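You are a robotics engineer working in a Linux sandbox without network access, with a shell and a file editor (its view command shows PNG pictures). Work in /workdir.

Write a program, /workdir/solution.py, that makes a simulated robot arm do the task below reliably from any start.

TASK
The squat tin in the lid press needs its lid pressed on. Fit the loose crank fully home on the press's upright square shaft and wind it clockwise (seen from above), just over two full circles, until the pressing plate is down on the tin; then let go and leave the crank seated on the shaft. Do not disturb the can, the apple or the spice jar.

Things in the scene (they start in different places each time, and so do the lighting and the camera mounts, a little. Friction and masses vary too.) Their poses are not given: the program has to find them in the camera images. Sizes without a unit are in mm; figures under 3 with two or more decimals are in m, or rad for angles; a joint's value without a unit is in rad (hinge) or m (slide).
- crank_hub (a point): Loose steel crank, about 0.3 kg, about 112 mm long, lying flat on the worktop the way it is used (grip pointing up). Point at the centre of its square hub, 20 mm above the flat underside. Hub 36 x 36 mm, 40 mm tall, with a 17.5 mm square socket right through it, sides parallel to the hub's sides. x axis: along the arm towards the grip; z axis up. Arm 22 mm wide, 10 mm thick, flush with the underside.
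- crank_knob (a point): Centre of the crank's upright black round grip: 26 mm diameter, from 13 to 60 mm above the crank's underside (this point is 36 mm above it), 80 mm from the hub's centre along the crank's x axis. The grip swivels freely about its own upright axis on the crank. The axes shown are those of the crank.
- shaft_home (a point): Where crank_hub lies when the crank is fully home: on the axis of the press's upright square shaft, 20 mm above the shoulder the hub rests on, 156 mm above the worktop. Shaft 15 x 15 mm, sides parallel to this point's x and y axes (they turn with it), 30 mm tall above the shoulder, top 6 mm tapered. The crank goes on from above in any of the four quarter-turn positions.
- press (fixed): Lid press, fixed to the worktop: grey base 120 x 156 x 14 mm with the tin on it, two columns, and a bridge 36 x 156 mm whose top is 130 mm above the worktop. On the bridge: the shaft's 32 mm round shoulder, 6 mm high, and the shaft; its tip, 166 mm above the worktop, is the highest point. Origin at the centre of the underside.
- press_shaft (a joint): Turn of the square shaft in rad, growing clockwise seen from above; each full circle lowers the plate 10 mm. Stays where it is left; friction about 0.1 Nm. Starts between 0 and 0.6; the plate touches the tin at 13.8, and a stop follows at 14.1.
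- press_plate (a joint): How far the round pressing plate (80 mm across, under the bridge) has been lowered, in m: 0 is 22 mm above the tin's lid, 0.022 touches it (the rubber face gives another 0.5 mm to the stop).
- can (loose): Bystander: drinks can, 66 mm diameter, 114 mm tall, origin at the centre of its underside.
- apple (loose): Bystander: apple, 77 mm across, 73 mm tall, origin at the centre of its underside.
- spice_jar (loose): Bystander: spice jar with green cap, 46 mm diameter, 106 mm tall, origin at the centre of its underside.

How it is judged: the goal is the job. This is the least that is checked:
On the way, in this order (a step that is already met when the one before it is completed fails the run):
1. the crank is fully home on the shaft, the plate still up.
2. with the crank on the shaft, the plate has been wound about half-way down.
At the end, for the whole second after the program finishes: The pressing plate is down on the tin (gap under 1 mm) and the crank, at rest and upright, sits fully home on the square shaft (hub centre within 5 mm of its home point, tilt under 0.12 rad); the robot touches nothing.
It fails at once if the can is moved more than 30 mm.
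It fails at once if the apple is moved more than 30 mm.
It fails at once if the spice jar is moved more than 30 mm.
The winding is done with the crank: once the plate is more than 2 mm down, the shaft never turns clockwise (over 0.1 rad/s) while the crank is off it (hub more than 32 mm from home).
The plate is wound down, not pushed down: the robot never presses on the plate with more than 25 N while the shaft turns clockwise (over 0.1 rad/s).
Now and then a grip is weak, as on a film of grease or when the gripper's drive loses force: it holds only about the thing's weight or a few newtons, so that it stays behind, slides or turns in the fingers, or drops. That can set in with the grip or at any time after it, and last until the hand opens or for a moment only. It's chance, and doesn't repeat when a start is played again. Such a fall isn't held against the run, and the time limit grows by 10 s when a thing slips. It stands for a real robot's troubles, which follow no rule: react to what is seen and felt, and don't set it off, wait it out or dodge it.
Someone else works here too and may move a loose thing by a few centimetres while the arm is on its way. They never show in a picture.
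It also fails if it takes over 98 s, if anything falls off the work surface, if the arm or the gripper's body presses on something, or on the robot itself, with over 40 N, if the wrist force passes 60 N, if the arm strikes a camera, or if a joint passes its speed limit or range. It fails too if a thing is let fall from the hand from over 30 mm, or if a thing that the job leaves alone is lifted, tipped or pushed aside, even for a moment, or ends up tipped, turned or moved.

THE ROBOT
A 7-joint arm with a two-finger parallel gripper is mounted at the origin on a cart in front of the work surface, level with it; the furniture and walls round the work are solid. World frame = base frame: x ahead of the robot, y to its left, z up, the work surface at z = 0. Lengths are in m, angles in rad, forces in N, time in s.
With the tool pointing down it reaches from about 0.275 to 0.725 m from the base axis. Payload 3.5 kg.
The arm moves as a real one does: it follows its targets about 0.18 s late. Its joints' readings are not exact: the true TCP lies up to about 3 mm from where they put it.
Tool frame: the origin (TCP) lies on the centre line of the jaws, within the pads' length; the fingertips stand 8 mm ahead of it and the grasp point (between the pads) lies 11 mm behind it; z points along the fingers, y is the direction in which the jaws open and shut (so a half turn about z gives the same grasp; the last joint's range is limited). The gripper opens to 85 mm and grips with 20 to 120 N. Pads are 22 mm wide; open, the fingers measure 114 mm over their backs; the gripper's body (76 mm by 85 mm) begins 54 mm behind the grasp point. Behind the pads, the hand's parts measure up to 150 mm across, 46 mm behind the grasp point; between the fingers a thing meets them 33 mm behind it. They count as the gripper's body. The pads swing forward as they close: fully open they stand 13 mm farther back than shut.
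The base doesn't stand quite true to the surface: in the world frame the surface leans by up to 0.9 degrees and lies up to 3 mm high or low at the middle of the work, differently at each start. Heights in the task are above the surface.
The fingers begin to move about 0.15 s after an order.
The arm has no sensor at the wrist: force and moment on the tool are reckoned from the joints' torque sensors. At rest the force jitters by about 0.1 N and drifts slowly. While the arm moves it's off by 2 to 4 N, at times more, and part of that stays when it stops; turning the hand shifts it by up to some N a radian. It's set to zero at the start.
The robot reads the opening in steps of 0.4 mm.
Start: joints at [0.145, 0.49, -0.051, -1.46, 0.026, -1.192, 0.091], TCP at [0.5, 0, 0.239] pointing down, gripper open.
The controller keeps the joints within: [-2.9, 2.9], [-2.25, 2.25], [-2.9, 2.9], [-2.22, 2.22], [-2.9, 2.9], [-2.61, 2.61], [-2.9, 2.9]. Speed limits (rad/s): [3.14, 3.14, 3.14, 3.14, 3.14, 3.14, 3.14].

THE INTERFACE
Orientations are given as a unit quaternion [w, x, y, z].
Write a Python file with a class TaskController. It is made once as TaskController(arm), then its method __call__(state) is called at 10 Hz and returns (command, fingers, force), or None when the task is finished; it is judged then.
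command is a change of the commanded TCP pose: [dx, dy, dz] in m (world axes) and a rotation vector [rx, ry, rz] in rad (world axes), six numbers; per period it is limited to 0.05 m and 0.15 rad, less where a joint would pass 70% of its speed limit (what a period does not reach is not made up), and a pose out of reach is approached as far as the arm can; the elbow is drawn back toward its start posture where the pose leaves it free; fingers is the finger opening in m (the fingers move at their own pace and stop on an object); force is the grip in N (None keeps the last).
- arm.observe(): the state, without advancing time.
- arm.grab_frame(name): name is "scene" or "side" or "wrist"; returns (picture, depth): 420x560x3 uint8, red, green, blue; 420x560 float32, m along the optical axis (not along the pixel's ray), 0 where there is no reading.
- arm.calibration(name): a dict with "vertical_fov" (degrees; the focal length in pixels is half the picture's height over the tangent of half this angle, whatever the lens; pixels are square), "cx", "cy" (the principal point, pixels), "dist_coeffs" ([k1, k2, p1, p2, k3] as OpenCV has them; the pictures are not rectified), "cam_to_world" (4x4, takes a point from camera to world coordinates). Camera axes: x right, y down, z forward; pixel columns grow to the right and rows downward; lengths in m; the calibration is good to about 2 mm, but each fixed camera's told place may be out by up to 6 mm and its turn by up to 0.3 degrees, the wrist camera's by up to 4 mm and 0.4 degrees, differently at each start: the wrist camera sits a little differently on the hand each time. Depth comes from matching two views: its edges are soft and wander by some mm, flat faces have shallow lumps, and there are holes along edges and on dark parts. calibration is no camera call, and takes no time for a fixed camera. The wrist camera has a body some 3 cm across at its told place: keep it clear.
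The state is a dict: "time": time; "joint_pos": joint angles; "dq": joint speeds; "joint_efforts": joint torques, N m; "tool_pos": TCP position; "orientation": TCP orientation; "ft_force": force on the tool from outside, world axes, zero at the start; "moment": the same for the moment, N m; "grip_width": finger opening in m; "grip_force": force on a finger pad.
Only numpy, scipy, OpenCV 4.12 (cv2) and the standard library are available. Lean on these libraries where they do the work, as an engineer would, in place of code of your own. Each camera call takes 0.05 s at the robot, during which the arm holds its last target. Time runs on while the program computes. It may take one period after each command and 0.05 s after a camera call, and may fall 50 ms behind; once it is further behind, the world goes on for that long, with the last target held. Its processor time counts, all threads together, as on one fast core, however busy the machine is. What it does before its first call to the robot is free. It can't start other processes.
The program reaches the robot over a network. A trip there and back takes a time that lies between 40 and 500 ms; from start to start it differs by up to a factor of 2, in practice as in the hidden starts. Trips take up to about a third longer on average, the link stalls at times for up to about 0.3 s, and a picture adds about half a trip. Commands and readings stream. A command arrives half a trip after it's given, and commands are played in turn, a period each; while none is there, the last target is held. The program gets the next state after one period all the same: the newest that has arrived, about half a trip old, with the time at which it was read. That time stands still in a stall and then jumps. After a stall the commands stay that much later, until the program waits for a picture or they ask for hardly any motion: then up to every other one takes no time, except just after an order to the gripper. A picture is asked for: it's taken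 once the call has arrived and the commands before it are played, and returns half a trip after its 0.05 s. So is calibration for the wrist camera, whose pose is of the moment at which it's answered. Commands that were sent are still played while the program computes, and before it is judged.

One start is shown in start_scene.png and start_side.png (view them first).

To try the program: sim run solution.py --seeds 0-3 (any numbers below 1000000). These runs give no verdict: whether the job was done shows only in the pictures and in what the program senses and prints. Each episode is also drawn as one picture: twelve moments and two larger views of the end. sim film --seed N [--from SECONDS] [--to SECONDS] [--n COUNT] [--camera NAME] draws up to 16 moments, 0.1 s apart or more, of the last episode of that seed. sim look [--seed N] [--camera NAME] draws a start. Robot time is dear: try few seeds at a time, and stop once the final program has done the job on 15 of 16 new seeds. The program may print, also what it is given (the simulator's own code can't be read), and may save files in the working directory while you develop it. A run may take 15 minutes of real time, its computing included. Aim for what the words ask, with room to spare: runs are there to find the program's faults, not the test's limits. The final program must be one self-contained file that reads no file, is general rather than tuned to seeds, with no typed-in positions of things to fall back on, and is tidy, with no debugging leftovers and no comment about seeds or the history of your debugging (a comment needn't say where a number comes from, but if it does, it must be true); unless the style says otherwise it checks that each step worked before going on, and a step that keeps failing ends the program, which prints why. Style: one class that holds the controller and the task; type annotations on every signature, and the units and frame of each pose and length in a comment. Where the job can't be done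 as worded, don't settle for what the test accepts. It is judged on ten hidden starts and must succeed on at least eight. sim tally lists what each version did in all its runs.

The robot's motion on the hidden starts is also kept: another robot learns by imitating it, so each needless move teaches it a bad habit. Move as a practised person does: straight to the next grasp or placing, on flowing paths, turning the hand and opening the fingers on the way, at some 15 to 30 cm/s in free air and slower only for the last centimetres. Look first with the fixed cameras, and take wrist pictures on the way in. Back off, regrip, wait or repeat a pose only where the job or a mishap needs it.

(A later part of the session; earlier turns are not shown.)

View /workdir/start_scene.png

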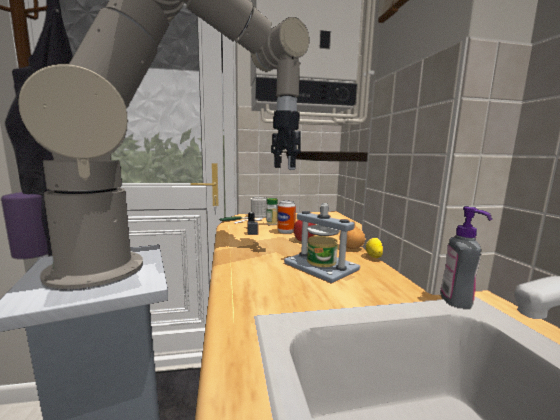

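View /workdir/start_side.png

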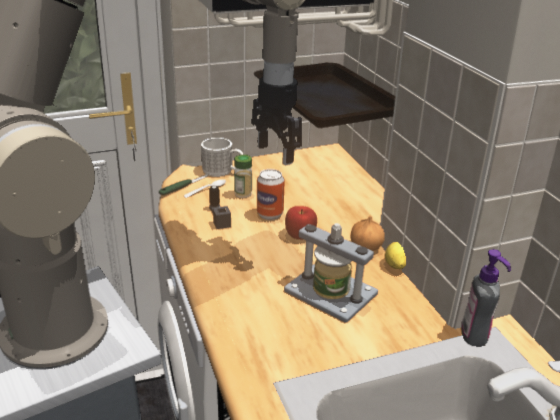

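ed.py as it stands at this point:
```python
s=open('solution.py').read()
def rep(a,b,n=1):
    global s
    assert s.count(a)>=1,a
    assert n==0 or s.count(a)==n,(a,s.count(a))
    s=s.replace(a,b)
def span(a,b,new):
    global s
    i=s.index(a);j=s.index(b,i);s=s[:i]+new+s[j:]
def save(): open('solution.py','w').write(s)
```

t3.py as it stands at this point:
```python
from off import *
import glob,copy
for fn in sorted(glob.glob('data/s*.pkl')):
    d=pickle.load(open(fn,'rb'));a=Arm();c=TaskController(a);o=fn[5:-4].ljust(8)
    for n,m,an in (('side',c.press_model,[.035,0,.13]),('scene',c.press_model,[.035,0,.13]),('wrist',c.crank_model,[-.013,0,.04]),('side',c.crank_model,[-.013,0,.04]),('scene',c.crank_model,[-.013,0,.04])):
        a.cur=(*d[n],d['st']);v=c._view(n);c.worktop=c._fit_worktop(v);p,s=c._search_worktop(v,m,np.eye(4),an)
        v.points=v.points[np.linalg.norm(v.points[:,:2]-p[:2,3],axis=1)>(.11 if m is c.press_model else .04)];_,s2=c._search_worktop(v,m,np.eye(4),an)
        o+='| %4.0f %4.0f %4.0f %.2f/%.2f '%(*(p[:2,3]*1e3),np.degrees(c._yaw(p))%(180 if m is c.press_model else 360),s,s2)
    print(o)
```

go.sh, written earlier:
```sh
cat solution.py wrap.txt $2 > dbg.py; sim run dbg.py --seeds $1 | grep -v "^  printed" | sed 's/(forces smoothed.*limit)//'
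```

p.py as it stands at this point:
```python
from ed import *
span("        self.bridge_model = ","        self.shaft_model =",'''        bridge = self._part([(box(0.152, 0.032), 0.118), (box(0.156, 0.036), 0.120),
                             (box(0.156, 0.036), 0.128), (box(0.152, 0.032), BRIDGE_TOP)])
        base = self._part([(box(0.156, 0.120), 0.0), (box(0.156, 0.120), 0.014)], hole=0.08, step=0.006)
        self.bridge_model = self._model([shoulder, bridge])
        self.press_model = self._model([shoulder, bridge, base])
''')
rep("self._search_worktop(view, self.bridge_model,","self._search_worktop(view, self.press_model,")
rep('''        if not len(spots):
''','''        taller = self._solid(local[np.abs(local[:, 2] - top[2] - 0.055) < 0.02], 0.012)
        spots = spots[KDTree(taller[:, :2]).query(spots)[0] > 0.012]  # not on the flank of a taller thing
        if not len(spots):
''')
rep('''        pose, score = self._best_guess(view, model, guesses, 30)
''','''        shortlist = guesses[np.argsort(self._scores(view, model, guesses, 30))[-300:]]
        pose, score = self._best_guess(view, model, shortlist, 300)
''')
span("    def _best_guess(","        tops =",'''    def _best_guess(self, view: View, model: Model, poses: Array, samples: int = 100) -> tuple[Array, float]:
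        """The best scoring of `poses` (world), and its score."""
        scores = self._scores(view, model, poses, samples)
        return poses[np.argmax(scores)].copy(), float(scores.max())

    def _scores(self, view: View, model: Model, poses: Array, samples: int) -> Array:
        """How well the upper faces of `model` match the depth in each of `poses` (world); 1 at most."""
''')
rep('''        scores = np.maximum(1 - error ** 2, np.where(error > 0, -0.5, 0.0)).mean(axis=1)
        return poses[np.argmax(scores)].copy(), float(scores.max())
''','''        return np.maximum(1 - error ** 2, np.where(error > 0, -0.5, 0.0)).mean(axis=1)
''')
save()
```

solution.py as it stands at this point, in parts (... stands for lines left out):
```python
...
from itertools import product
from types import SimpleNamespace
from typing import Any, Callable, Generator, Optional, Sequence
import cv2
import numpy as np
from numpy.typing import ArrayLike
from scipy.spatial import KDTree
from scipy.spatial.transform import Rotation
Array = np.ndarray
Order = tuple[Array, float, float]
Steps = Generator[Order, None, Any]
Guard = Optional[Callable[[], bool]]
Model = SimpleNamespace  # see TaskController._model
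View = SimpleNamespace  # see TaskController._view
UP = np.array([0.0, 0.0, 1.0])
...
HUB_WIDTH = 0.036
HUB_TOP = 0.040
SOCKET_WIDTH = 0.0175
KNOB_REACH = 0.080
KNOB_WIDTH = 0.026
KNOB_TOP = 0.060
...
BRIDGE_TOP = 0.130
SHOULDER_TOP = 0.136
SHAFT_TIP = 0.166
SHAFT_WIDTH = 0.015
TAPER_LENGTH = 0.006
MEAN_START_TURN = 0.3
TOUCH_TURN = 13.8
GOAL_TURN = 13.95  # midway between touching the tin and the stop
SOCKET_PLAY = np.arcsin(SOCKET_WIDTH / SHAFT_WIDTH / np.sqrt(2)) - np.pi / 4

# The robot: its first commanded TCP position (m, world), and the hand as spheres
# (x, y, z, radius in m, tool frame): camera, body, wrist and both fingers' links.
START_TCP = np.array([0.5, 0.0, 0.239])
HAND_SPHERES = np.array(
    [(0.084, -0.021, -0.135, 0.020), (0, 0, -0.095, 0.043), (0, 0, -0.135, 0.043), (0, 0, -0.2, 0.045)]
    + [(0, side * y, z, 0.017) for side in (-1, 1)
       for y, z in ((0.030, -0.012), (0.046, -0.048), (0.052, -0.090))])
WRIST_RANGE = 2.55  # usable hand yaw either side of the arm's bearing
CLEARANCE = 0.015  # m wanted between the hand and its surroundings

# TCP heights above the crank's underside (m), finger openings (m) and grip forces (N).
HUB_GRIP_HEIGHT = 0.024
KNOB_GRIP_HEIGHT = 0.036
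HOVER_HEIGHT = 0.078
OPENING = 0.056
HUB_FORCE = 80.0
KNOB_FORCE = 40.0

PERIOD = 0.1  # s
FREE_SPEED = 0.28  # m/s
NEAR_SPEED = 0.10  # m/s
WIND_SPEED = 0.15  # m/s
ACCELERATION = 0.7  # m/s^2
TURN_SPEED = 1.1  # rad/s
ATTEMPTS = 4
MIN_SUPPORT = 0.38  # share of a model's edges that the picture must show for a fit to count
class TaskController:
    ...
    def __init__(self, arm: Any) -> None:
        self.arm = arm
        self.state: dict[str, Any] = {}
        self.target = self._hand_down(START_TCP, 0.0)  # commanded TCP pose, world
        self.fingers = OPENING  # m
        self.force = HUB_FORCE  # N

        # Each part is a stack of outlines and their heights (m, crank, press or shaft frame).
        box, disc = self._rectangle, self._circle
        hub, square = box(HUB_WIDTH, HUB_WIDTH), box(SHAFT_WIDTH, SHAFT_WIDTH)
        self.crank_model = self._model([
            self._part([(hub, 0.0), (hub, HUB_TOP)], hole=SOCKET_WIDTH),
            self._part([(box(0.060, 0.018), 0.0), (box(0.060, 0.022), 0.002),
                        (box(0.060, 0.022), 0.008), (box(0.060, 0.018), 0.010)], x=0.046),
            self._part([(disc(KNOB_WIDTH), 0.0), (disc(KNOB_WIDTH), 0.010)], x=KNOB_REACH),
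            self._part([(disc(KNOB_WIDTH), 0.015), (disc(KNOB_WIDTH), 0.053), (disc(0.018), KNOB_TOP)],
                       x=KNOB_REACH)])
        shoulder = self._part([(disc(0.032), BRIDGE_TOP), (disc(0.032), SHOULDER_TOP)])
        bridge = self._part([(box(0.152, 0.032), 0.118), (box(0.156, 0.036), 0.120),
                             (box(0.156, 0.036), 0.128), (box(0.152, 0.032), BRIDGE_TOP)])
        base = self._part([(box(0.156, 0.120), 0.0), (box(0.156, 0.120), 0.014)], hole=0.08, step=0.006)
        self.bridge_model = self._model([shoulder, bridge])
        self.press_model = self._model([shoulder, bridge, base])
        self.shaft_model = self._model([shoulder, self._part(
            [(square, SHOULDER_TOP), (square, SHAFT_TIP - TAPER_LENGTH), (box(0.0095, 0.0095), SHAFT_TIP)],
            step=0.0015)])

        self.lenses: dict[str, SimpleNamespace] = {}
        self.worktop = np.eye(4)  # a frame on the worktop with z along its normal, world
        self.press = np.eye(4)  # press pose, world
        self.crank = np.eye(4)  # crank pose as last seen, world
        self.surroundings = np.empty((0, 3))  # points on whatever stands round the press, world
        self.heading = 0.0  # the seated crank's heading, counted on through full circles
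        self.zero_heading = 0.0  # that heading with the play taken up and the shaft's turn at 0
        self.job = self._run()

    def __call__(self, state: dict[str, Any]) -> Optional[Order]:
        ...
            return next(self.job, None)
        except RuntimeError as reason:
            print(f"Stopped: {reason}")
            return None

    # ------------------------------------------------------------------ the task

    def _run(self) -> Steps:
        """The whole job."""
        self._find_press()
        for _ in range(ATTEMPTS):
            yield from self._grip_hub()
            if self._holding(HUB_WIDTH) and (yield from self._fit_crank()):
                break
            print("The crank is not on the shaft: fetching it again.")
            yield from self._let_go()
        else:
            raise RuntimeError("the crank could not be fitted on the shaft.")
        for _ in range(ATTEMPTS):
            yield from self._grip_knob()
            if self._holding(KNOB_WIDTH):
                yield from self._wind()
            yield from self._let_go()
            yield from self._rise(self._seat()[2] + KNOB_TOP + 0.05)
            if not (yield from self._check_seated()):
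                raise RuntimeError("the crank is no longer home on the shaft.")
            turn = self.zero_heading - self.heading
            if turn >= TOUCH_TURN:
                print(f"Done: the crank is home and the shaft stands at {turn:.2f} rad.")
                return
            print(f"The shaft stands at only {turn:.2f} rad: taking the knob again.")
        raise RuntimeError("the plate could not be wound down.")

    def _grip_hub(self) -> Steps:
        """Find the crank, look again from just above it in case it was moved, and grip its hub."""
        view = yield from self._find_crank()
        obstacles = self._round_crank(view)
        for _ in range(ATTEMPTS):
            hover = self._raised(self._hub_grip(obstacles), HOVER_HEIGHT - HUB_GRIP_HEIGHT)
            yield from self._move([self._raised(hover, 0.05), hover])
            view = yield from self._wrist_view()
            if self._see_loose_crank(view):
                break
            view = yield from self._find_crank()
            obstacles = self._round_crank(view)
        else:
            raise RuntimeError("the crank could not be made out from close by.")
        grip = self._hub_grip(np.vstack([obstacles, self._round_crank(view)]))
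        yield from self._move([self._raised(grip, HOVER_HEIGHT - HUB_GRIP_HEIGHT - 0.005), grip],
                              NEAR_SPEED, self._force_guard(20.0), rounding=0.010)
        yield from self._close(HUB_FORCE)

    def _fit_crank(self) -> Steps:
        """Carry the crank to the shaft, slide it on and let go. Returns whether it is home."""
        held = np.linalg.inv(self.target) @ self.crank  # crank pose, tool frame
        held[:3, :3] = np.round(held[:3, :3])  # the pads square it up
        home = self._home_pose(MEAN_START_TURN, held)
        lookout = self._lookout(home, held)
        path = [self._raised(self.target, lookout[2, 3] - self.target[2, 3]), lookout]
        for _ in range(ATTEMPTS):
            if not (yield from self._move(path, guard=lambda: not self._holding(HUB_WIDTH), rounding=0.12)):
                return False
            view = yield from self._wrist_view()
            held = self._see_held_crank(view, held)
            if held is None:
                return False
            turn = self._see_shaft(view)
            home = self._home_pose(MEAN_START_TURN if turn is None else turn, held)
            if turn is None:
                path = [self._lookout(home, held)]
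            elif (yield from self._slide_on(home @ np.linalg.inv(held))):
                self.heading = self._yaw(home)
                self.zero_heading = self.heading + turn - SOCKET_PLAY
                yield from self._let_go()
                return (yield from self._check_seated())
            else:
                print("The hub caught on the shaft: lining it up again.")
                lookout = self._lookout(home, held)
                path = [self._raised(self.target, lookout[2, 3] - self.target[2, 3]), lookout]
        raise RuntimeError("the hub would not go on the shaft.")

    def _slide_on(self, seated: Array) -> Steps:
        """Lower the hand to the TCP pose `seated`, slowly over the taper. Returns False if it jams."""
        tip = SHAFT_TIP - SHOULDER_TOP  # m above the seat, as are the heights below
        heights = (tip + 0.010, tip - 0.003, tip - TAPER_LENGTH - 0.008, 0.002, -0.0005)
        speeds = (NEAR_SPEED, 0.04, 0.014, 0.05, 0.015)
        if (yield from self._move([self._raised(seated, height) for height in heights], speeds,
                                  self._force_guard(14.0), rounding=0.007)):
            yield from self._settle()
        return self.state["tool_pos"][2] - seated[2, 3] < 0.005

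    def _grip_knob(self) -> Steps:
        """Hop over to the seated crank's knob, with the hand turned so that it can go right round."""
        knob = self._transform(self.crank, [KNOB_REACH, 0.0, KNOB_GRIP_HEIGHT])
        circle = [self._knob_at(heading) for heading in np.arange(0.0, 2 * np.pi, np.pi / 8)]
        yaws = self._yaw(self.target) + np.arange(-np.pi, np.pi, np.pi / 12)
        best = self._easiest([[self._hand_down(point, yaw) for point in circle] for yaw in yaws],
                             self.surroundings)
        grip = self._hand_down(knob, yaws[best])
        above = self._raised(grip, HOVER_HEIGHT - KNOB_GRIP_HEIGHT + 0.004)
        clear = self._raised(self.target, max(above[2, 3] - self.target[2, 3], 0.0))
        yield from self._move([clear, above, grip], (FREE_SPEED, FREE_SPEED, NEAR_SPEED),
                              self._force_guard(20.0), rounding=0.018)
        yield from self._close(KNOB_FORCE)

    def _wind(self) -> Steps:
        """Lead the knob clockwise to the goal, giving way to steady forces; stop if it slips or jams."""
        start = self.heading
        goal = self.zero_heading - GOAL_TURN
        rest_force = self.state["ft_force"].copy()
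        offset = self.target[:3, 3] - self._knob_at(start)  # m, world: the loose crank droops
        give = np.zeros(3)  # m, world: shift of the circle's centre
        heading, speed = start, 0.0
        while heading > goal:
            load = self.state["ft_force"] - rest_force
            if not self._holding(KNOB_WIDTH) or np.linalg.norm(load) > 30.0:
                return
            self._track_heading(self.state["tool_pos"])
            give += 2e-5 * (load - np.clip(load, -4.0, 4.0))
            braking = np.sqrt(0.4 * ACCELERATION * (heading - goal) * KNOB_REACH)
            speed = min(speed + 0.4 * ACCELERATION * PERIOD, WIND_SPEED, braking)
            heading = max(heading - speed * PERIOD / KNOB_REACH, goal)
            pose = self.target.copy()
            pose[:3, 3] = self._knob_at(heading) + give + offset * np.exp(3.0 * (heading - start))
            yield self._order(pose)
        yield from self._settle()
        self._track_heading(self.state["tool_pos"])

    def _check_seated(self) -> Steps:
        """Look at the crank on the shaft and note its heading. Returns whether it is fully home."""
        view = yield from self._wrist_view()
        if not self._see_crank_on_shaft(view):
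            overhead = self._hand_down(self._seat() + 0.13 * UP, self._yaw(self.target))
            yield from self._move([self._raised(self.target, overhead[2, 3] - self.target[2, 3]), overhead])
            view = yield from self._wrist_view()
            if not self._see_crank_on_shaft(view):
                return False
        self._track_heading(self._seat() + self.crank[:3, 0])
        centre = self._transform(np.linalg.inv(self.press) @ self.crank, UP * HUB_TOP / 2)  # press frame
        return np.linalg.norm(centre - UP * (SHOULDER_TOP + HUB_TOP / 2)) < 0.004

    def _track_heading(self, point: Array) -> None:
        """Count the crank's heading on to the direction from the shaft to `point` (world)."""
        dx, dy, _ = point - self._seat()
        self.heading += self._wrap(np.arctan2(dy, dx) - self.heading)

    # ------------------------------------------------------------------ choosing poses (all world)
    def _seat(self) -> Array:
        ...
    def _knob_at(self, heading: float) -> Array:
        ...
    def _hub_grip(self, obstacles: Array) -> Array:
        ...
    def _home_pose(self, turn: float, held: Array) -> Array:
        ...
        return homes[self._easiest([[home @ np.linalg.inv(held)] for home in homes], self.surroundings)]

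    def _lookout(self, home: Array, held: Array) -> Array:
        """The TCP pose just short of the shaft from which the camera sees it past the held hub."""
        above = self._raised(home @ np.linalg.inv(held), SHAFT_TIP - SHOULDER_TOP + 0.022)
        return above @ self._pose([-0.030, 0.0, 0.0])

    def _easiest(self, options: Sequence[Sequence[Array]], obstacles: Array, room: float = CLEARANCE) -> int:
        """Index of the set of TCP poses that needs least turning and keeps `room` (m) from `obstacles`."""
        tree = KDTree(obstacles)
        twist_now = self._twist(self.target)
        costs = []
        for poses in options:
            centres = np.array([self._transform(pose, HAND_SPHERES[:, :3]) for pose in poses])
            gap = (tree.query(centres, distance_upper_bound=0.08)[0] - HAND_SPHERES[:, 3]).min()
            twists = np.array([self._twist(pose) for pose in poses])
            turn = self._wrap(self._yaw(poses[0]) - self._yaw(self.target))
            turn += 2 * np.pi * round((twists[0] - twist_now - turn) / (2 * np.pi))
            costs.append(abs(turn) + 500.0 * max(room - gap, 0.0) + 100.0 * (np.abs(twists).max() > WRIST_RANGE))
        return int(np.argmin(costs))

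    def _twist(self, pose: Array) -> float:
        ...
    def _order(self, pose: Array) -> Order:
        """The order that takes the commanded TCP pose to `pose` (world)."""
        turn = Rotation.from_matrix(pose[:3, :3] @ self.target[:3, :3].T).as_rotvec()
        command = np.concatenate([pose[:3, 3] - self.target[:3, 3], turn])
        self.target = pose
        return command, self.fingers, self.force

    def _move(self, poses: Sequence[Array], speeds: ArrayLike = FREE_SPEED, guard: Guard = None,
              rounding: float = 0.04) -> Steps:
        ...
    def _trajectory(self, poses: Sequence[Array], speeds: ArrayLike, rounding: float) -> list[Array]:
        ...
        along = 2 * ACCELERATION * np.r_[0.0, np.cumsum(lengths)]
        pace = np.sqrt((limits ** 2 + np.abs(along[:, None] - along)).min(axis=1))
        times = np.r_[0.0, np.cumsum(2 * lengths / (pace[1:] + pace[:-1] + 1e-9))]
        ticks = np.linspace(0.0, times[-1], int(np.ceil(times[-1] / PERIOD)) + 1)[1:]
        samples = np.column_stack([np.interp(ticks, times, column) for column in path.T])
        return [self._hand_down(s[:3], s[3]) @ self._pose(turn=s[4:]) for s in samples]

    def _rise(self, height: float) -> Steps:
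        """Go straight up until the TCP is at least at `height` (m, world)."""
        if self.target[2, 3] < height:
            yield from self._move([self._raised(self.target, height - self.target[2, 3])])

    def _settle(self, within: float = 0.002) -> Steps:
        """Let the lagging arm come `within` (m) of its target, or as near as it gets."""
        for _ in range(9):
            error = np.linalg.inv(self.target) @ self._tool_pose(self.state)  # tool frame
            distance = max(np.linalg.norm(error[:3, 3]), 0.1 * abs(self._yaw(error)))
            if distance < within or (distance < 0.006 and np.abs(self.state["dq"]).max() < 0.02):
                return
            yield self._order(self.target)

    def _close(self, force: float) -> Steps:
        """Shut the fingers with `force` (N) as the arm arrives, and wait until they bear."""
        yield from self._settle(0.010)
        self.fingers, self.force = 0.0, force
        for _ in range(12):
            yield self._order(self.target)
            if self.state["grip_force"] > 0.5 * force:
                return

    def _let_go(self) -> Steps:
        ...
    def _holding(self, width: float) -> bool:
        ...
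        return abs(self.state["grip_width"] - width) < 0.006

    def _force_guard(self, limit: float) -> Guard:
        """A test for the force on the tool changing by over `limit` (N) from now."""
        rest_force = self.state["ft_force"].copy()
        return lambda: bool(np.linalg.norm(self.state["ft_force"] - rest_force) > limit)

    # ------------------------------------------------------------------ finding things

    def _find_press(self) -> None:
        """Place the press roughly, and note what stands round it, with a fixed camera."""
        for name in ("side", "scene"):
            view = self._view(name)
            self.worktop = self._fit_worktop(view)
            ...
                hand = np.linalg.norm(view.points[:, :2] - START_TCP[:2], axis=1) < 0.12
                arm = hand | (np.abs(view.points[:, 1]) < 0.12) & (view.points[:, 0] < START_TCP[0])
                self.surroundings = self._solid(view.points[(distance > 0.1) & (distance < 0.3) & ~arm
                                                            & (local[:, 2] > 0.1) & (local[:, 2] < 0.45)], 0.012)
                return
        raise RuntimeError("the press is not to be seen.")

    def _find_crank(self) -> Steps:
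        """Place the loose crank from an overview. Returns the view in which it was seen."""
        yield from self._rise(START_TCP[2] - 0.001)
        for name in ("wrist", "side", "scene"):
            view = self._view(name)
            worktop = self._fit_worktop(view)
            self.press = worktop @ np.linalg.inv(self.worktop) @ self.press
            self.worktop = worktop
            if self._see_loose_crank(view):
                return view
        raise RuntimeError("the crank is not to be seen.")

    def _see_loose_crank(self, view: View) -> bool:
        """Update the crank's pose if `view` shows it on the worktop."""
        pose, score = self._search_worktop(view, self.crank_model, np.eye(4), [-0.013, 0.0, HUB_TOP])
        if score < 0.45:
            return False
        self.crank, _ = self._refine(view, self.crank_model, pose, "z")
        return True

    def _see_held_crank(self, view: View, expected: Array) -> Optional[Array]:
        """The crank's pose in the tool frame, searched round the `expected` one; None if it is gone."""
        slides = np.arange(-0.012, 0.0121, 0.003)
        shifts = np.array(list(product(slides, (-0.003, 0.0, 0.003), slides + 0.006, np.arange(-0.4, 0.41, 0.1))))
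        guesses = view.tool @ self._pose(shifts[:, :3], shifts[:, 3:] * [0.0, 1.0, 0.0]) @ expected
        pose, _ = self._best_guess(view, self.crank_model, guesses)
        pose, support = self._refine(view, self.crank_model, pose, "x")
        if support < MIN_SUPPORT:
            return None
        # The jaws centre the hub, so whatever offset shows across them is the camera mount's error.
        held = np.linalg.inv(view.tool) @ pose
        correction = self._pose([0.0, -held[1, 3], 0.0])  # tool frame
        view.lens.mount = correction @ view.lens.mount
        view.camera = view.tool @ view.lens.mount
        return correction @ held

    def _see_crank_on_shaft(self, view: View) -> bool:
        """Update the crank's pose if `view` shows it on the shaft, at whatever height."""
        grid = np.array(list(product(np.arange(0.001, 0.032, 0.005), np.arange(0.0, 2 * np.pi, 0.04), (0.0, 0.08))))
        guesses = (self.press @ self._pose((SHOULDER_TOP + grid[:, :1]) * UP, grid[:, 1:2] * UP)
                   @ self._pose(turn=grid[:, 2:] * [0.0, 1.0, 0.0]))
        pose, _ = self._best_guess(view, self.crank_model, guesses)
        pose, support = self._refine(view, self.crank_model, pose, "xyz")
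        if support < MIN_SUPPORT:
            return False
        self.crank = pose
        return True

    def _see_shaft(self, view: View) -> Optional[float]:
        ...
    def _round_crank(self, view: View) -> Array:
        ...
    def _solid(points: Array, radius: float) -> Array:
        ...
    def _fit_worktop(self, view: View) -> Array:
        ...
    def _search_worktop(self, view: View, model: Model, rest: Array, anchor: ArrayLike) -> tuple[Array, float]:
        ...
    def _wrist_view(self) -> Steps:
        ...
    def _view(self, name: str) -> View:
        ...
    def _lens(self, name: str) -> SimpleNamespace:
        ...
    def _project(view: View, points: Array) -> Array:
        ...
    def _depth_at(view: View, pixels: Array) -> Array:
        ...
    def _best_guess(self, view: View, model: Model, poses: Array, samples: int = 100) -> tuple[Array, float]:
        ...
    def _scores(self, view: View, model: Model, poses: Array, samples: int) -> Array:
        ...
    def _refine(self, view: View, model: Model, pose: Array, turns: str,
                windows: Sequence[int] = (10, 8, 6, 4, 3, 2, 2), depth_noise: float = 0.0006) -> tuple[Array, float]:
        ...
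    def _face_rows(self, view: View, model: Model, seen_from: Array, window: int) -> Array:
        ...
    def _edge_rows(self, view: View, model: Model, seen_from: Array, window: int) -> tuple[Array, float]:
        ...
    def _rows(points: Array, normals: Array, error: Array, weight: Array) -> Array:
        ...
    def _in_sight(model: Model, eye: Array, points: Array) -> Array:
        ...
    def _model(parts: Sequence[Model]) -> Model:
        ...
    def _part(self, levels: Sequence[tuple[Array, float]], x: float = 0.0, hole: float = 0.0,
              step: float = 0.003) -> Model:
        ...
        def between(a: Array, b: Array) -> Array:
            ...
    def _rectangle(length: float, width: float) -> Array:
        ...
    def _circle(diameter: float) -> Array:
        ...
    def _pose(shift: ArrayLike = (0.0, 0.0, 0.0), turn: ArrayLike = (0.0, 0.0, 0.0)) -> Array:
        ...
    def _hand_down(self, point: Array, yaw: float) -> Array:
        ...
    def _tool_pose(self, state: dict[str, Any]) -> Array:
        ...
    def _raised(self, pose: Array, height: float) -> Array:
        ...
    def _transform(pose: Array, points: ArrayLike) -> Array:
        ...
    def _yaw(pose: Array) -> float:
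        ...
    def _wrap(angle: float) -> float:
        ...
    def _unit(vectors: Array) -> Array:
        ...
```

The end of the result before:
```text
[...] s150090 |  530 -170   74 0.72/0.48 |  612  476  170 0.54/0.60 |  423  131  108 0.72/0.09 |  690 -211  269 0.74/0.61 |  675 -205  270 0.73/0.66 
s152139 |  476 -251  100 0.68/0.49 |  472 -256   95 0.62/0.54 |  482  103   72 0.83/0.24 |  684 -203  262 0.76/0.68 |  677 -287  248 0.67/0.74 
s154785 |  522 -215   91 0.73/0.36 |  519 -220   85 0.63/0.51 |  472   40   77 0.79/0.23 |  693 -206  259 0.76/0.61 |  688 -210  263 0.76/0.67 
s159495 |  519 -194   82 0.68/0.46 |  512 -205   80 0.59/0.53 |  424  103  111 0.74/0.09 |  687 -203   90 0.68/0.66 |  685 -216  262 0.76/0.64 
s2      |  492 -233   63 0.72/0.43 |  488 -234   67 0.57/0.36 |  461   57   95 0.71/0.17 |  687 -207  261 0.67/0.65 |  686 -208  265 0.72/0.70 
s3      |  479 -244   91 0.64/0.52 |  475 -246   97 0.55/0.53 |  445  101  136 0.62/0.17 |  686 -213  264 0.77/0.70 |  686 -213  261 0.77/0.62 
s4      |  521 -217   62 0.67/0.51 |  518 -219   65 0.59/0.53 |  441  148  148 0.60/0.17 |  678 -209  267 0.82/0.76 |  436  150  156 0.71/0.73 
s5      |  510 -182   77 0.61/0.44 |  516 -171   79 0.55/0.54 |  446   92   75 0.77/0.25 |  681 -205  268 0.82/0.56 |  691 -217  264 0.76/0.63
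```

```bash
cd /workdir; cat > p.py <<'E'
from ed import *
span("    def _run(","    def _wind(",'''    def _run(self) -> Steps:
        """The whole job."""
        self._find_press()
        for _ in range(ATTEMPTS):
            if (yield from self._pick_crank()) and (yield from self._fit_crank()):
                break
            print("The crank is not on the shaft: fetching it again.")
            yield from self._let_go()
        else:
            raise RuntimeError("the crank could not be fitted on the shaft.")
        for _ in range(2 * ATTEMPTS):
            if not self._is_home():
                print("The crank sits high on the shaft: pushing it home.")
                yield from self._push_home()
            elif (yield from self._grip_knob()):
                yield from self._wind()
            yield from self._let_go()
            yield from self._move([self._at_least(self._seat()[2] + KNOB_TOP + 0.05)])
            if not (yield from self._check_on_shaft()):
                raise RuntimeError("the crank is no longer to be seen on the shaft.")
            turn = self.zero_heading - self.heading
            if turn >= TOUCH_TURN and self._is_home():
                print(f"Done: the crank is home and the shaft stands at {turn:.2f} rad.")
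                return
            print(f"Not finished, the shaft stands at {turn:.2f} rad: taking hold again.")
        raise RuntimeError("the plate could not be wound down with the crank home.")

    def _pick_crank(self) -> Steps:
        """Find the crank, look again from just above it in case it was moved, and grip its hub.

        Returns whether the hub is held.
        """
        obstacles = self._round_crank((yield from self._find_crank()))
        hover = self._raised(self._hub_grip(obstacles), HOVER_HEIGHT - HUB_GRIP_HEIGHT)
        yield from self._move(self._route(hover))
        view = yield from self._wrist_view()
        if not self._see_loose_crank(view):
            return False
        grip = self._hub_grip(np.vstack([obstacles, self._round_crank(view)]))
        above = self._raised(grip, HOVER_HEIGHT - HUB_GRIP_HEIGHT - 0.005)
        return ((yield from self._feel_along([above, grip], NEAR_SPEED, 20.0, 0.010))
                and (yield from self._close(HUB_WIDTH)))

    def _fit_crank(self) -> Steps:
        """Carry the crank to the shaft, slide it on and let go. Returns whether it is on the shaft."""
        picked_at = self.target
        held = np.linalg.inv(picked_at) @ self.crank  # crank pose, tool frame
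        held[:3, :3] = np.round(held[:3, :3])  # the pads square it up
        home = self._home_pose(MEAN_START_TURN, held)
        for _ in range(ATTEMPTS):
            lookout = self._lookout(home, held)
            # The lift blends into the carry only as far as the room beside the press allows.
            room = np.linalg.norm((self.target - home)[:2, 3]) - 0.10
            if not (yield from self._move([self._at_least(lookout[2, 3]), lookout], guard=self._empty,
                                          rounding=np.clip(room, 0.010, 0.12))):
                return False
            view = yield from self._wrist_view()
            held = self._see_held_crank(view, held)
            if held is None:
                break
            turn = self._see_shaft(view)
            home = self._home_pose(MEAN_START_TURN if turn is None else turn, held)
            if turn is None:
                continue
            self.heading = self._yaw(home)
            self.zero_heading = self.heading + turn - SOCKET_PLAY
            if (yield from self._slide_on(home @ np.linalg.inv(held))) or self._empty():
                yield from self._let_go()
                return (yield from self._check_on_shaft())
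            print("The hub caught on the shaft: lining it up again.")
        if not self._empty():
            print("The crank does not go on as it is held: putting it down.")
            yield from self._move(self._route(self._raised(picked_at, 0.05)), guard=self._empty)
            yield from self._feel_along([picked_at], 0.025, 10.0)
        return False

    def _slide_on(self, seated: Array) -> Steps:
        """Lower the hand to the TCP pose `seated` (world), slowly over the taper. Returns False if it jams."""
        tip = SHAFT_TIP - SHOULDER_TOP  # m above the seat, as are the heights below
        heights = (tip + 0.010, tip - 0.002, tip - TAPER_LENGTH - 0.006, -0.0005)
        path = [self._raised(seated, height) for height in heights]
        if (yield from self._feel_along(path, (NEAR_SPEED, 0.04, 0.016, 0.03), 14.0, 0.007)):
            yield from self._settle()
        return self.state["tool_pos"][2] - seated[2, 3] < 0.010

    def _push_home(self) -> Steps:
        """Take the hub of a crank that sits high on the shaft and lead it down to the shoulder."""
        grip = self._hub_grip(self.surroundings)
        if (yield from self._hop_to(grip, HOVER_HEIGHT - HUB_GRIP_HEIGHT)) and (yield from self._close(HUB_WIDTH)):
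            seated = self._hand_down(self._seat() + (HUB_GRIP_HEIGHT - 0.001) * UP, self._yaw(grip))
            yield from self._feel_along([seated], 0.016, 20.0)
            yield from self._settle()

    def _grip_knob(self) -> Steps:
        """Grip the seated crank's knob with the hand turned so that it can go right round.

        Returns whether the knob is held.
        """
        knob = self._transform(self.crank, [KNOB_REACH, 0.0, KNOB_GRIP_HEIGHT])
        circle = [self._knob_at(heading) for heading in np.arange(0.0, 2 * np.pi, np.pi / 8)]
        yaws = self._yaw(self.target) + np.arange(-np.pi, np.pi, np.pi / 12)
        best = self._easiest([[self._hand_down(point, yaw) for point in circle] for yaw in yaws],
                             self.surroundings)
        return ((yield from self._hop_to(self._hand_down(knob, yaws[best]), HOVER_HEIGHT - KNOB_GRIP_HEIGHT))
                and (yield from self._close(KNOB_WIDTH)))

''')
span("    def _check_seated(","    def _track_heading(",'''    def _check_on_shaft(self) -> Steps:
        """Look for the crank on the shaft, from overhead if need be. Returns whether it is there."""
        if self._see_crank_on_shaft((yield from self._wrist_view())):
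            return True
        overhead = self._hand_down(self._seat() + 0.13 * UP, self._yaw(self.target))
        yield from self._move([self._at_least(overhead[2, 3]), overhead])
        return self._see_crank_on_shaft((yield from self._wrist_view()))

    def _is_home(self) -> bool:
        """Whether the crank, last seen on the shaft, rests on the shoulder (it may droop in its play)."""
        return self.crank[2, 3] - self._seat()[2] < 0.0035

''')
rep('''        if support < MIN_SUPPORT:
            return False
        self.crank = pose
''','''        if support < MIN_SUPPORT or np.linalg.norm(pose[:2, 3] - self._seat()[:2]) > 0.010:
            return False
        self.crank = pose
        self._track_heading(self._seat() + pose[:3, 0])
''')
rep("if not self._holding(KNOB_WIDTH) or np.linalg.norm(load) > 30.0:\n                return","if not self._holding(KNOB_WIDTH) or np.linalg.norm(load) > 30.0:\n                break")
span("    def _rise(","    def _settle(",'''    def _feel_along(self, poses: Sequence[Array], speeds: ArrayLike, limit: float, rounding: float = 0.0) -> Steps:
        """Like _move, but gives way and returns False on a force of `limit` (N) or on losing what it holds."""
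        rest_force = self.state["ft_force"].copy()

        def mishap() -> bool:
            return self._empty() or np.linalg.norm(self.state["ft_force"] - rest_force) > limit

        if (yield from self._move(poses, speeds, mishap, rounding)):
            return True
        lead = self.target[:3, 3] - self.state["tool_pos"]  # m, world
        yield self._order(self._pose(-np.clip(lead, -0.025, 0.025)) @ self.target)
        return False

    def _hop_to(self, grip: Array, height: float) -> Steps:
        """Arc over the seated crank to the TCP pose `grip` (world), coming down from `height` (m) above it."""
        above = self._raised(grip, height + 0.004)
        return (yield from self._feel_along([self._at_least(above[2, 3]), above, grip],
                                            (FREE_SPEED, FREE_SPEED, NEAR_SPEED), 20.0, 0.018))

''')
span("    def _close(","    # ------------------------------------------------------------------ finding",'''    def _close(self, width: float) -> Steps:
        """Shut the fingers as the arm arrives. Returns whether they bear on something `width` (m) thick."""
        yield from self._settle(0.010)
        self.fingers = 0.0
        for _ in range(15):
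            yield self._order(self.target)
            if self._empty() or (self._holding(width) and self.state["grip_force"] > 0.5 * GRIP_FORCE):
                break
        return self._holding(width)

    def _let_go(self) -> Steps:
        """Open the fingers and wait until they are clear."""
        self.fingers = OPENING
        for _ in range(25):
            if self.state["grip_width"] > HUB_WIDTH + 0.004:
                return
            yield self._order(self.target)
        raise RuntimeError("the fingers do not open.")

    def _holding(self, width: float) -> bool:
        """Whether the fingers have stopped on something about `width` (m) thick."""
        return abs(self.state["grip_width"] - width) < 0.006

    def _empty(self) -> bool:
        """Whether the fingers have shut on nothing."""
        return self.state["grip_width"] < 0.018

''')
rep("HUB_FORCE = 80.0\nKNOB_FORCE = 40.0\n","GRIP_FORCE = 30.0  # light enough for a jammed crank to slide in the pads\n")
rep("finger openings (m) and grip forces (N)","finger opening (m) and grip force (N)")
rep("        self.force = HUB_FORCE  # N\n","")
rep("self.fingers, self.force","self.fingers, GRIP_FORCE")
rep("GOAL_TURN = 13.95  # midway between touching the tin and the stop","GOAL_TURN = 14.0  # past touching the tin, short of the stop")
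rep('''    def _easiest(''','''    def _at_least(self, height: float) -> Array:
        """The commanded TCP pose, lifted to `height` (m) if it is lower."""
        return self._raised(self.target, max(height - self.target[2, 3], 0.0))

    def _route(self, goal: Array) -> list[Array]:
        """TCP poses that come down on `goal` from above, passing over the press if it is in the way."""
        line = np.linspace(self.target[:2, 3], goal[:2, 3], 20)
        if np.linalg.norm(line - self._seat()[:2], axis=1).min() < 0.13:
            top = self._at_least(self.press[2, 3] + SHAFT_TIP + 0.06)
            return [top, self._raised(goal, top[2, 3] - goal[2, 3]), goal]
        top = self._at_least(goal[2, 3])
        return [top, self._raised(goal, min(top[2, 3] - goal[2, 3], 0.06)), goal]

    def _easiest(''')
span("    def _find_crank(","    def _see_held_crank(",'''    def _find_crank(self) -> Steps:
        """Place the loose crank, looking from overhead if need be. Returns the view that showed it."""
        for vantage in (None, START_TCP, self._seat() + 0.16 * UP):
            if vantage is not None:
                yield from self._move([self._at_least(0.21), self._hand_down(vantage, 0.0)])
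            if self.crank is not None or vantage is not None:
                yield from self._settle()
            view = self._view("wrist")
            if self.crank is None and vantage is None:  # this camera shows the worktop better than a fixed one
                worktop = self._fit_worktop(view)
                self.press = worktop @ np.linalg.inv(self.worktop) @ self.press
                self.worktop = worktop
            if self._see_loose_crank(view):
                return view
        raise RuntimeError("the crank is not to be seen lying on the worktop.")

    def _see_loose_crank(self, view: View) -> bool:
        """Update the crank's pose if `view` shows it on the worktop."""
        pose, score = self._search_worktop(view, self.crank_model, np.eye(4), [-0.013, 0.0, HUB_TOP])
        if score < 0.33:
            return False
        pose, support = self._refine(view, self.crank_model, pose, "z")
        if support < MIN_SUPPORT:
            return False
        self.crank = pose
        return True

''')
rep("self.crank = np.eye(4)  #","self.crank: Optional[Array] = None  #")
rep("< 0.02], 0.012)","< 0.02], 1.3 * view.tolerance)")
save()
E
python3 p.py; python3 t3.py | cut -c1-90; sed -i "s/'_grip_hub'/'_pick_crank'/" wrap.txt;  bash go.sh 4-11 | grep -v drawn
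```

```text
s0      |  504 -243   61 0.65/0.00 |  504 -252   61 0.52/0.24 |  472  121  120 0.75/0.20 |
s1      |  498 -169  118 0.64/0.00 |  500 -165  110 0.65/0.32 |  442  156  120 0.60/0.09 |
s124446 |  483 -217   76 0.68/0.00 |  482 -209   78 0.68/0.32 |  448  162  162 0.71/0.15 |
s125951 |  510 -199   67 0.65/0.17 |  517 -194   67 0.60/0.41 |  464  141  129 0.62/0.13 |
s127178 |  514 -259   84 0.63/0.00 |  511 -267   80 0.64/0.51 |  439  134   86 0.81/0.25 |
s132356 |  509 -154   90 0.67/0.00 |  503 -163   87 0.50/0.41 |  431  159  125 0.61/0.17 |
s132483 |  501 -168   76 0.69/0.22 |  501 -176   79 0.54/0.49 |  434   48  119 0.73/0.20 |
s140045 |  501 -212  105 0.65/0.32 |  512 -220  103 0.69/0.35 |  427   91   86 0.73/0.25 |
s140997 |  488 -253  100 0.72/0.23 |  478 -256   97 0.73/0.34 |  426  147   92 0.74/0.19 |
s141144 |  507 -257  106 0.68/0.00 |  510 -253  100 0.69/0.23 |  457   95  151 0.67/0.25 |
s141375 |  523 -227   96 0.74/-0.02 |  519 -228   97 0.62/0.34 |  470  159  158 0.54/0.17 
s141476 |  476 -167  117 0.69/0.00 |  483 -173  115 0.69/0.35 |  460   79   98 0.76/0.22 |
s142814 |  485 -180   65 0.60/0.18 |  486 -179   63 0.54/0.34 |  448  152   96 0.69/0.09 |
s143633 |  519 -269   95 0.66/0.30 |  523 -275   87 0.66/0.36 |  429   80   97 0.82/0.22 |
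s145740 |  513 -209   61 0.62/0.31 |  521 -208   63 0.60/0.47 |  454  149  133 0.65/0.15 |
s145887 |  475 -235  113 0.70/0.32 |  484 -258  108 0.66/0.00 |  426   70  133 0.64/0.20 |
s146585 |  528 -181   70 0.65/0.00 |  523 -187   70 0.62/0.55 |  416  113  119 0.69/0.20 |
s147256 |  514 -209  106 0.70/0.00 |  511 -209  106 0.67/0.52 |  429  124   88 0.78/0.20 |
s150090 |  530 -170   74 0.72/0.00 |  511 -168   73 0.60/0.36 |  423  131  108 0.72/0.09 |
s152139 |  476 -251  100 0.68/0.17 |  472 -256   95 0.62/0.54 |  482  103   72 0.83/0.24 |
s154785 |  522 -215   91 0.73/0.18 |  519 -220   85 0.63/0.31 |  472   40   77 0.79/0.23 |
s159495 |  519 -194   82 0.68/0.19 |  512 -205   80 0.59/0.38 |  424  103  111 0.74/0.12 |
s2      |  492 -233   63 0.72/-0.08 |  488 -234   67 0.57/0.40 |  461   57   95 0.71/0.17 
s3      |  479 -244   91 0.64/0.22 |  475 -246   97 0.55/0.38 |  445  101  136 0.62/0.17 |
s4      |  521 -217   62 0.67/0.20 |  518 -219   65 0.59/0.37 |  441  148  148 0.60/0.17 |
s5      |  510 -182   77 0.61/0.20 |  516 -171   79 0.55/0.38 |  446   92   75 0.77/0.25 |
seed 4: ran (25.96 s, 0.34 s of it while the program computed)
  peaks : {'wrist_N': 20.94, 'joint_speed': 0.22}
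    0.8 loose True [440.5 150.4   1.8] [148.7  -0.5   0.3]
    3.2 loose True [441.6 150.8   1.4] [149.1  -0.5   0.3]
    4.9 _pick_crank True peak 6 yaw 59 w 35.5
    8.3 held [-0.5  0.  23.8] [ -90.     0.  -179.2]
    8.3 shaft 0.317 [ 526.2 -206.8    0.6] [-113.5   -0.2   -0.6] coarse err [ -6.9 -12.    0.7]
    11.0 _slide_on True peak 7 yaw 48 w 35.5
    11.8 onshaft True [ -0.6  -1.  158. ] [-108.7    4.1    0.9] 0.81
    14.1 _grip_knob True peak 5 yaw 48 w 25.5
    22.6 _wind None peak 13 yaw 48 w 25.1
    24.5 onshaft True [ -0.7   0.8 157.8] [-175.3    0.4   -0.3] 0.63
    Done: the crank is home and the shaft stands at 13.87 rad.
    key 146469
seed 5: ran (23.49 s, 0.36 s of it while the program computed)
  peaks : {'wrist_N': 22.5, 'joint_speed': 0.23}
    0.6 loose True [444.2  91.5  -2.2] [74.1 -0.7  0.2]
    2.4 loose True [444.2  89.2  -1.8] [73.2 -0.7  0.2]
    3.9 _pick_crank True peak 4 yaw -17 w 35.5
    6.4 held [ 0.4  0.  23.3] [ -90.     0.  -179.7]
    6.4 shaft 0.102 [ 521.8 -174.1   -5.3] [77.8 -0.7  0.2] coarse err [-14.5  -3.6  -0.6]
    9.0 _slide_on True peak 4 yaw -18 w 35.5
    9.7 onshaft True [  1.5  -0.3 158.3] [-5.4  5.1 -0.8] 0.74
    11.9 _grip_knob True peak 5 yaw 12 w 25.5
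    20.4 _wind None peak 22 yaw 12 w 25.1
    22.1 onshaft True [  2.1   0.4 157.4] [-86.9   0.7  -0.3] 0.38
    Done: the crank is home and the shaft stands at 13.90 rad.
    key 131474
seed 6: ran (24.04 s, 0.37 s of it while the program computed)
  peaks : {'wrist_N': 17.1, 'joint_speed': 0.27}
    0.5 loose True [455.8 130.7   7.8] [131.6  -0.7   0.3]
    2.8 loose True [457.8 130.4   7.3] [131.3  -0.7   0.3]
    4.2 _pick_crank True peak 6 yaw 41 w 35.5
    7.2 held [ 0.1  0.  23.8] [ -90.     0.  -179.2]
    7.2 shaft 0.567 [ 505.3 -227.2    5.6] [83.2 -0.2  0.8] coarse err [-3.7 -1.5 -0.1]
    9.8 _slide_on True peak 4 yaw 51 w 35.5
    10.5 onshaft True [  0.6   0.5 157.5] [57.4  2.6  0.4] 0.78
    12.5 _grip_knob True peak 3 yaw 51 w 25.5
    20.9 _wind None peak 14 yaw 51 w 24.7
    22.7 onshaft True [  0.   -0.6 156.7] [3.1 0.3 0.4] 0.59
    Done: the crank is home and the shaft stands at 13.90 rad.
    key 148716
seed 7: ran (24.55 s, 0.37 s of it while the program computed)
  peaks : {'wrist_N': 16.1, 'joint_speed': 0.29}
    0.7 loose True [468.9  32.4   2.2] [142.3  -0.3  -0.6]
    3.0 loose True [470.1  31.2   3. ] [142.2  -0.3  -0.6]
    4.5 _pick_crank True peak 4 yaw 52 w 35.5
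    7.0 held [ 0.5  0.  24. ] [-90.    0.  178.9]
    7.0 shaft 0.156 [ 509.1 -162.     0.5] [-105.3    0.7   -0.1] coarse err [-5.7  0.2 -0.4]
    9.5 _slide_on True peak 4 yaw 66 w 35.5
    10.2 onshaft True [ -0.2  -1.2 158.3] [-99.5   6.    0.3] 0.65
    12.6 _grip_knob True peak 4 yaw 66 w 25.9
    21.3 _wind None peak 13 yaw 66 w 24.7
    23.2 onshaft True [  0.1   0.9 157.2] [-174.6    0.7   -0.6] 0.58
    Done: the crank is home and the shaft stands at 13.86 rad.
    key 163837
seed 8: ran (23.87 s, 0.38 s of it while the program computed)
  peaks : {'wrist_N': 12.32, 'joint_speed': 0.24}; upsets: ['crank was moved 16 mm at 1.4 s']
    0.5 loose True [441.7  96.    4.6] [78.2  0.3  0.3]
    2.6 loose True [451.5 109.4   3.5] [78.6  0.3  0.3]
    4.1 _pick_crank True peak 4 yaw -11 w 35.5
    6.8 held [ 0.4  0.  24.7] [ -90.     0.  -179.7]
    6.8 shaft 0.475 [ 494.3 -151.7    2.9] [-73.4  -0.1  -0.4] coarse err [ -3.6 -11.5   2.7]
    9.4 _slide_on True peak 4 yaw -11 w 35.5
    10.0 onshaft True [ -1.3   0.3 157.5] [151.4   4.6   0.6] 0.80
    12.2 _grip_knob True peak 3 yaw -11 w 25.5
    20.5 _wind None peak 11 yaw -11 w 24.7
    22.5 onshaft True [  0.2   1.  157.9] [95.4  0.7 -0.1] 0.67
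    Done: the crank is home and the shaft stands at 13.86 rad.
    key 127546
seed 9: ran (24.53 s, 0.42 s of it while the program computed)
  peaks : {'wrist_N': 10.11, 'joint_speed': 0.27}; upsets: ['crank was moved 22 mm at 1.6 s']
    0.6 loose True [473.9 158.3   0.6] [71.1  0.4  0.2]
    2.6 loose True [455.2 145.9   0.9] [71.6  0.4  0.2]
    4.3 _pick_crank True peak 3 yaw -18 w 35.5
    7.3 held [-0.1  0.  24.4] [ -90.    0. -180.]
    7.3 shaft 0.428 [ 523.6 -235.     2.7] [106.2   0.2   0.4] coarse err [-11.2   5.4  -0.2]
    9.9 _slide_on True peak 4 yaw -8 w 35.5
    10.6 onshaft True [  1.3  -0.2 157. ] [-24.6   4.4  -0.4] 0.77
    13.0 _grip_knob True peak 4 yaw 37 w 25.1
    21.4 _wind None peak 13 yaw 37 w 25.1
    23.1 onshaft True [ -0.2  -0.3 156.3] [-84.5   0.2  -2.3] 0.47
    Done: the crank is home and the shaft stands at 13.86 rad.
    key 133447
seed 10: ran (24.09 s, 0.31 s of it while the program computed)
  peaks : {'wrist_N': 19.48, 'joint_speed': 0.31}
    0.5 loose True [424.  136.5   3. ] [108.   -0.7   0.4]
    2.5 loose True [423.7 134.8   2. ] [108.2  -0.7   0.4]
    3.9 _pick_crank True peak 8 yaw 18 w 35.5
    7.1 held [ 1.8  0.  23.7] [ -90.     0.  -179.5]
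    7.1 shaft 0.27 [ 525.  -245.1   -1.1] [-109.7    0.3   -0.8] coarse err [-5.   3.9 -0.4]
    9.6 _slide_on True peak 5 yaw 55 w 35.5
    10.2 onshaft True [ -0.1  -0.9 157.1] [-105.7    1.6    0.3] 0.86
    12.5 _grip_knob True peak 3 yaw 40 w 24.7
    21.0 _wind None peak 15 yaw 40 w 24.7
    22.7 onshaft True [ -0.5   0.2 156.8] [-176.7    0.2   -0.6] 0.64
    Done: the crank is home and the shaft stands at 13.90 rad.
    key 137636
seed 11: ran (25.02 s, 0.29 s of it while the program computed)
  peaks : {'wrist_N': 19.33, 'joint_speed': 0.29}
    0.7 loose True [470.6  39.1  -2.9] [155.9   0.4   0.4]
    3.1 loose True [474.2  36.9  -2.8] [155.9   0.4   0.4]
    4.7 _pick_crank True peak 5 yaw 66 w 35.5
    7.7 held [-0.1  0.  24.3] [ -90.    0. -180.]
    7.7 shaft 0.099 [ 483.1 -212.3   -2.3] [-116.8   -0.4    0.5] coarse err [ 1.3 -0.9  2. ]
    10.2 _slide_on True peak 3 yaw 58 w 35.5
    11.0 onshaft True [ -0.  -1. 158.] [-95.6   3.3  -0.7] 0.83
    13.1 _grip_knob True peak 6 yaw 58 w 25.5
    21.8 _wind None peak 15 yaw 58 w 25.1
    23.6 onshaft True [ -0.3   0.9 157.7] [-174.8    0.7   -0.4] 0.56
    Done: the crank is home and the shaft stands at 13.86 rad.
    key 159545
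8 run
```

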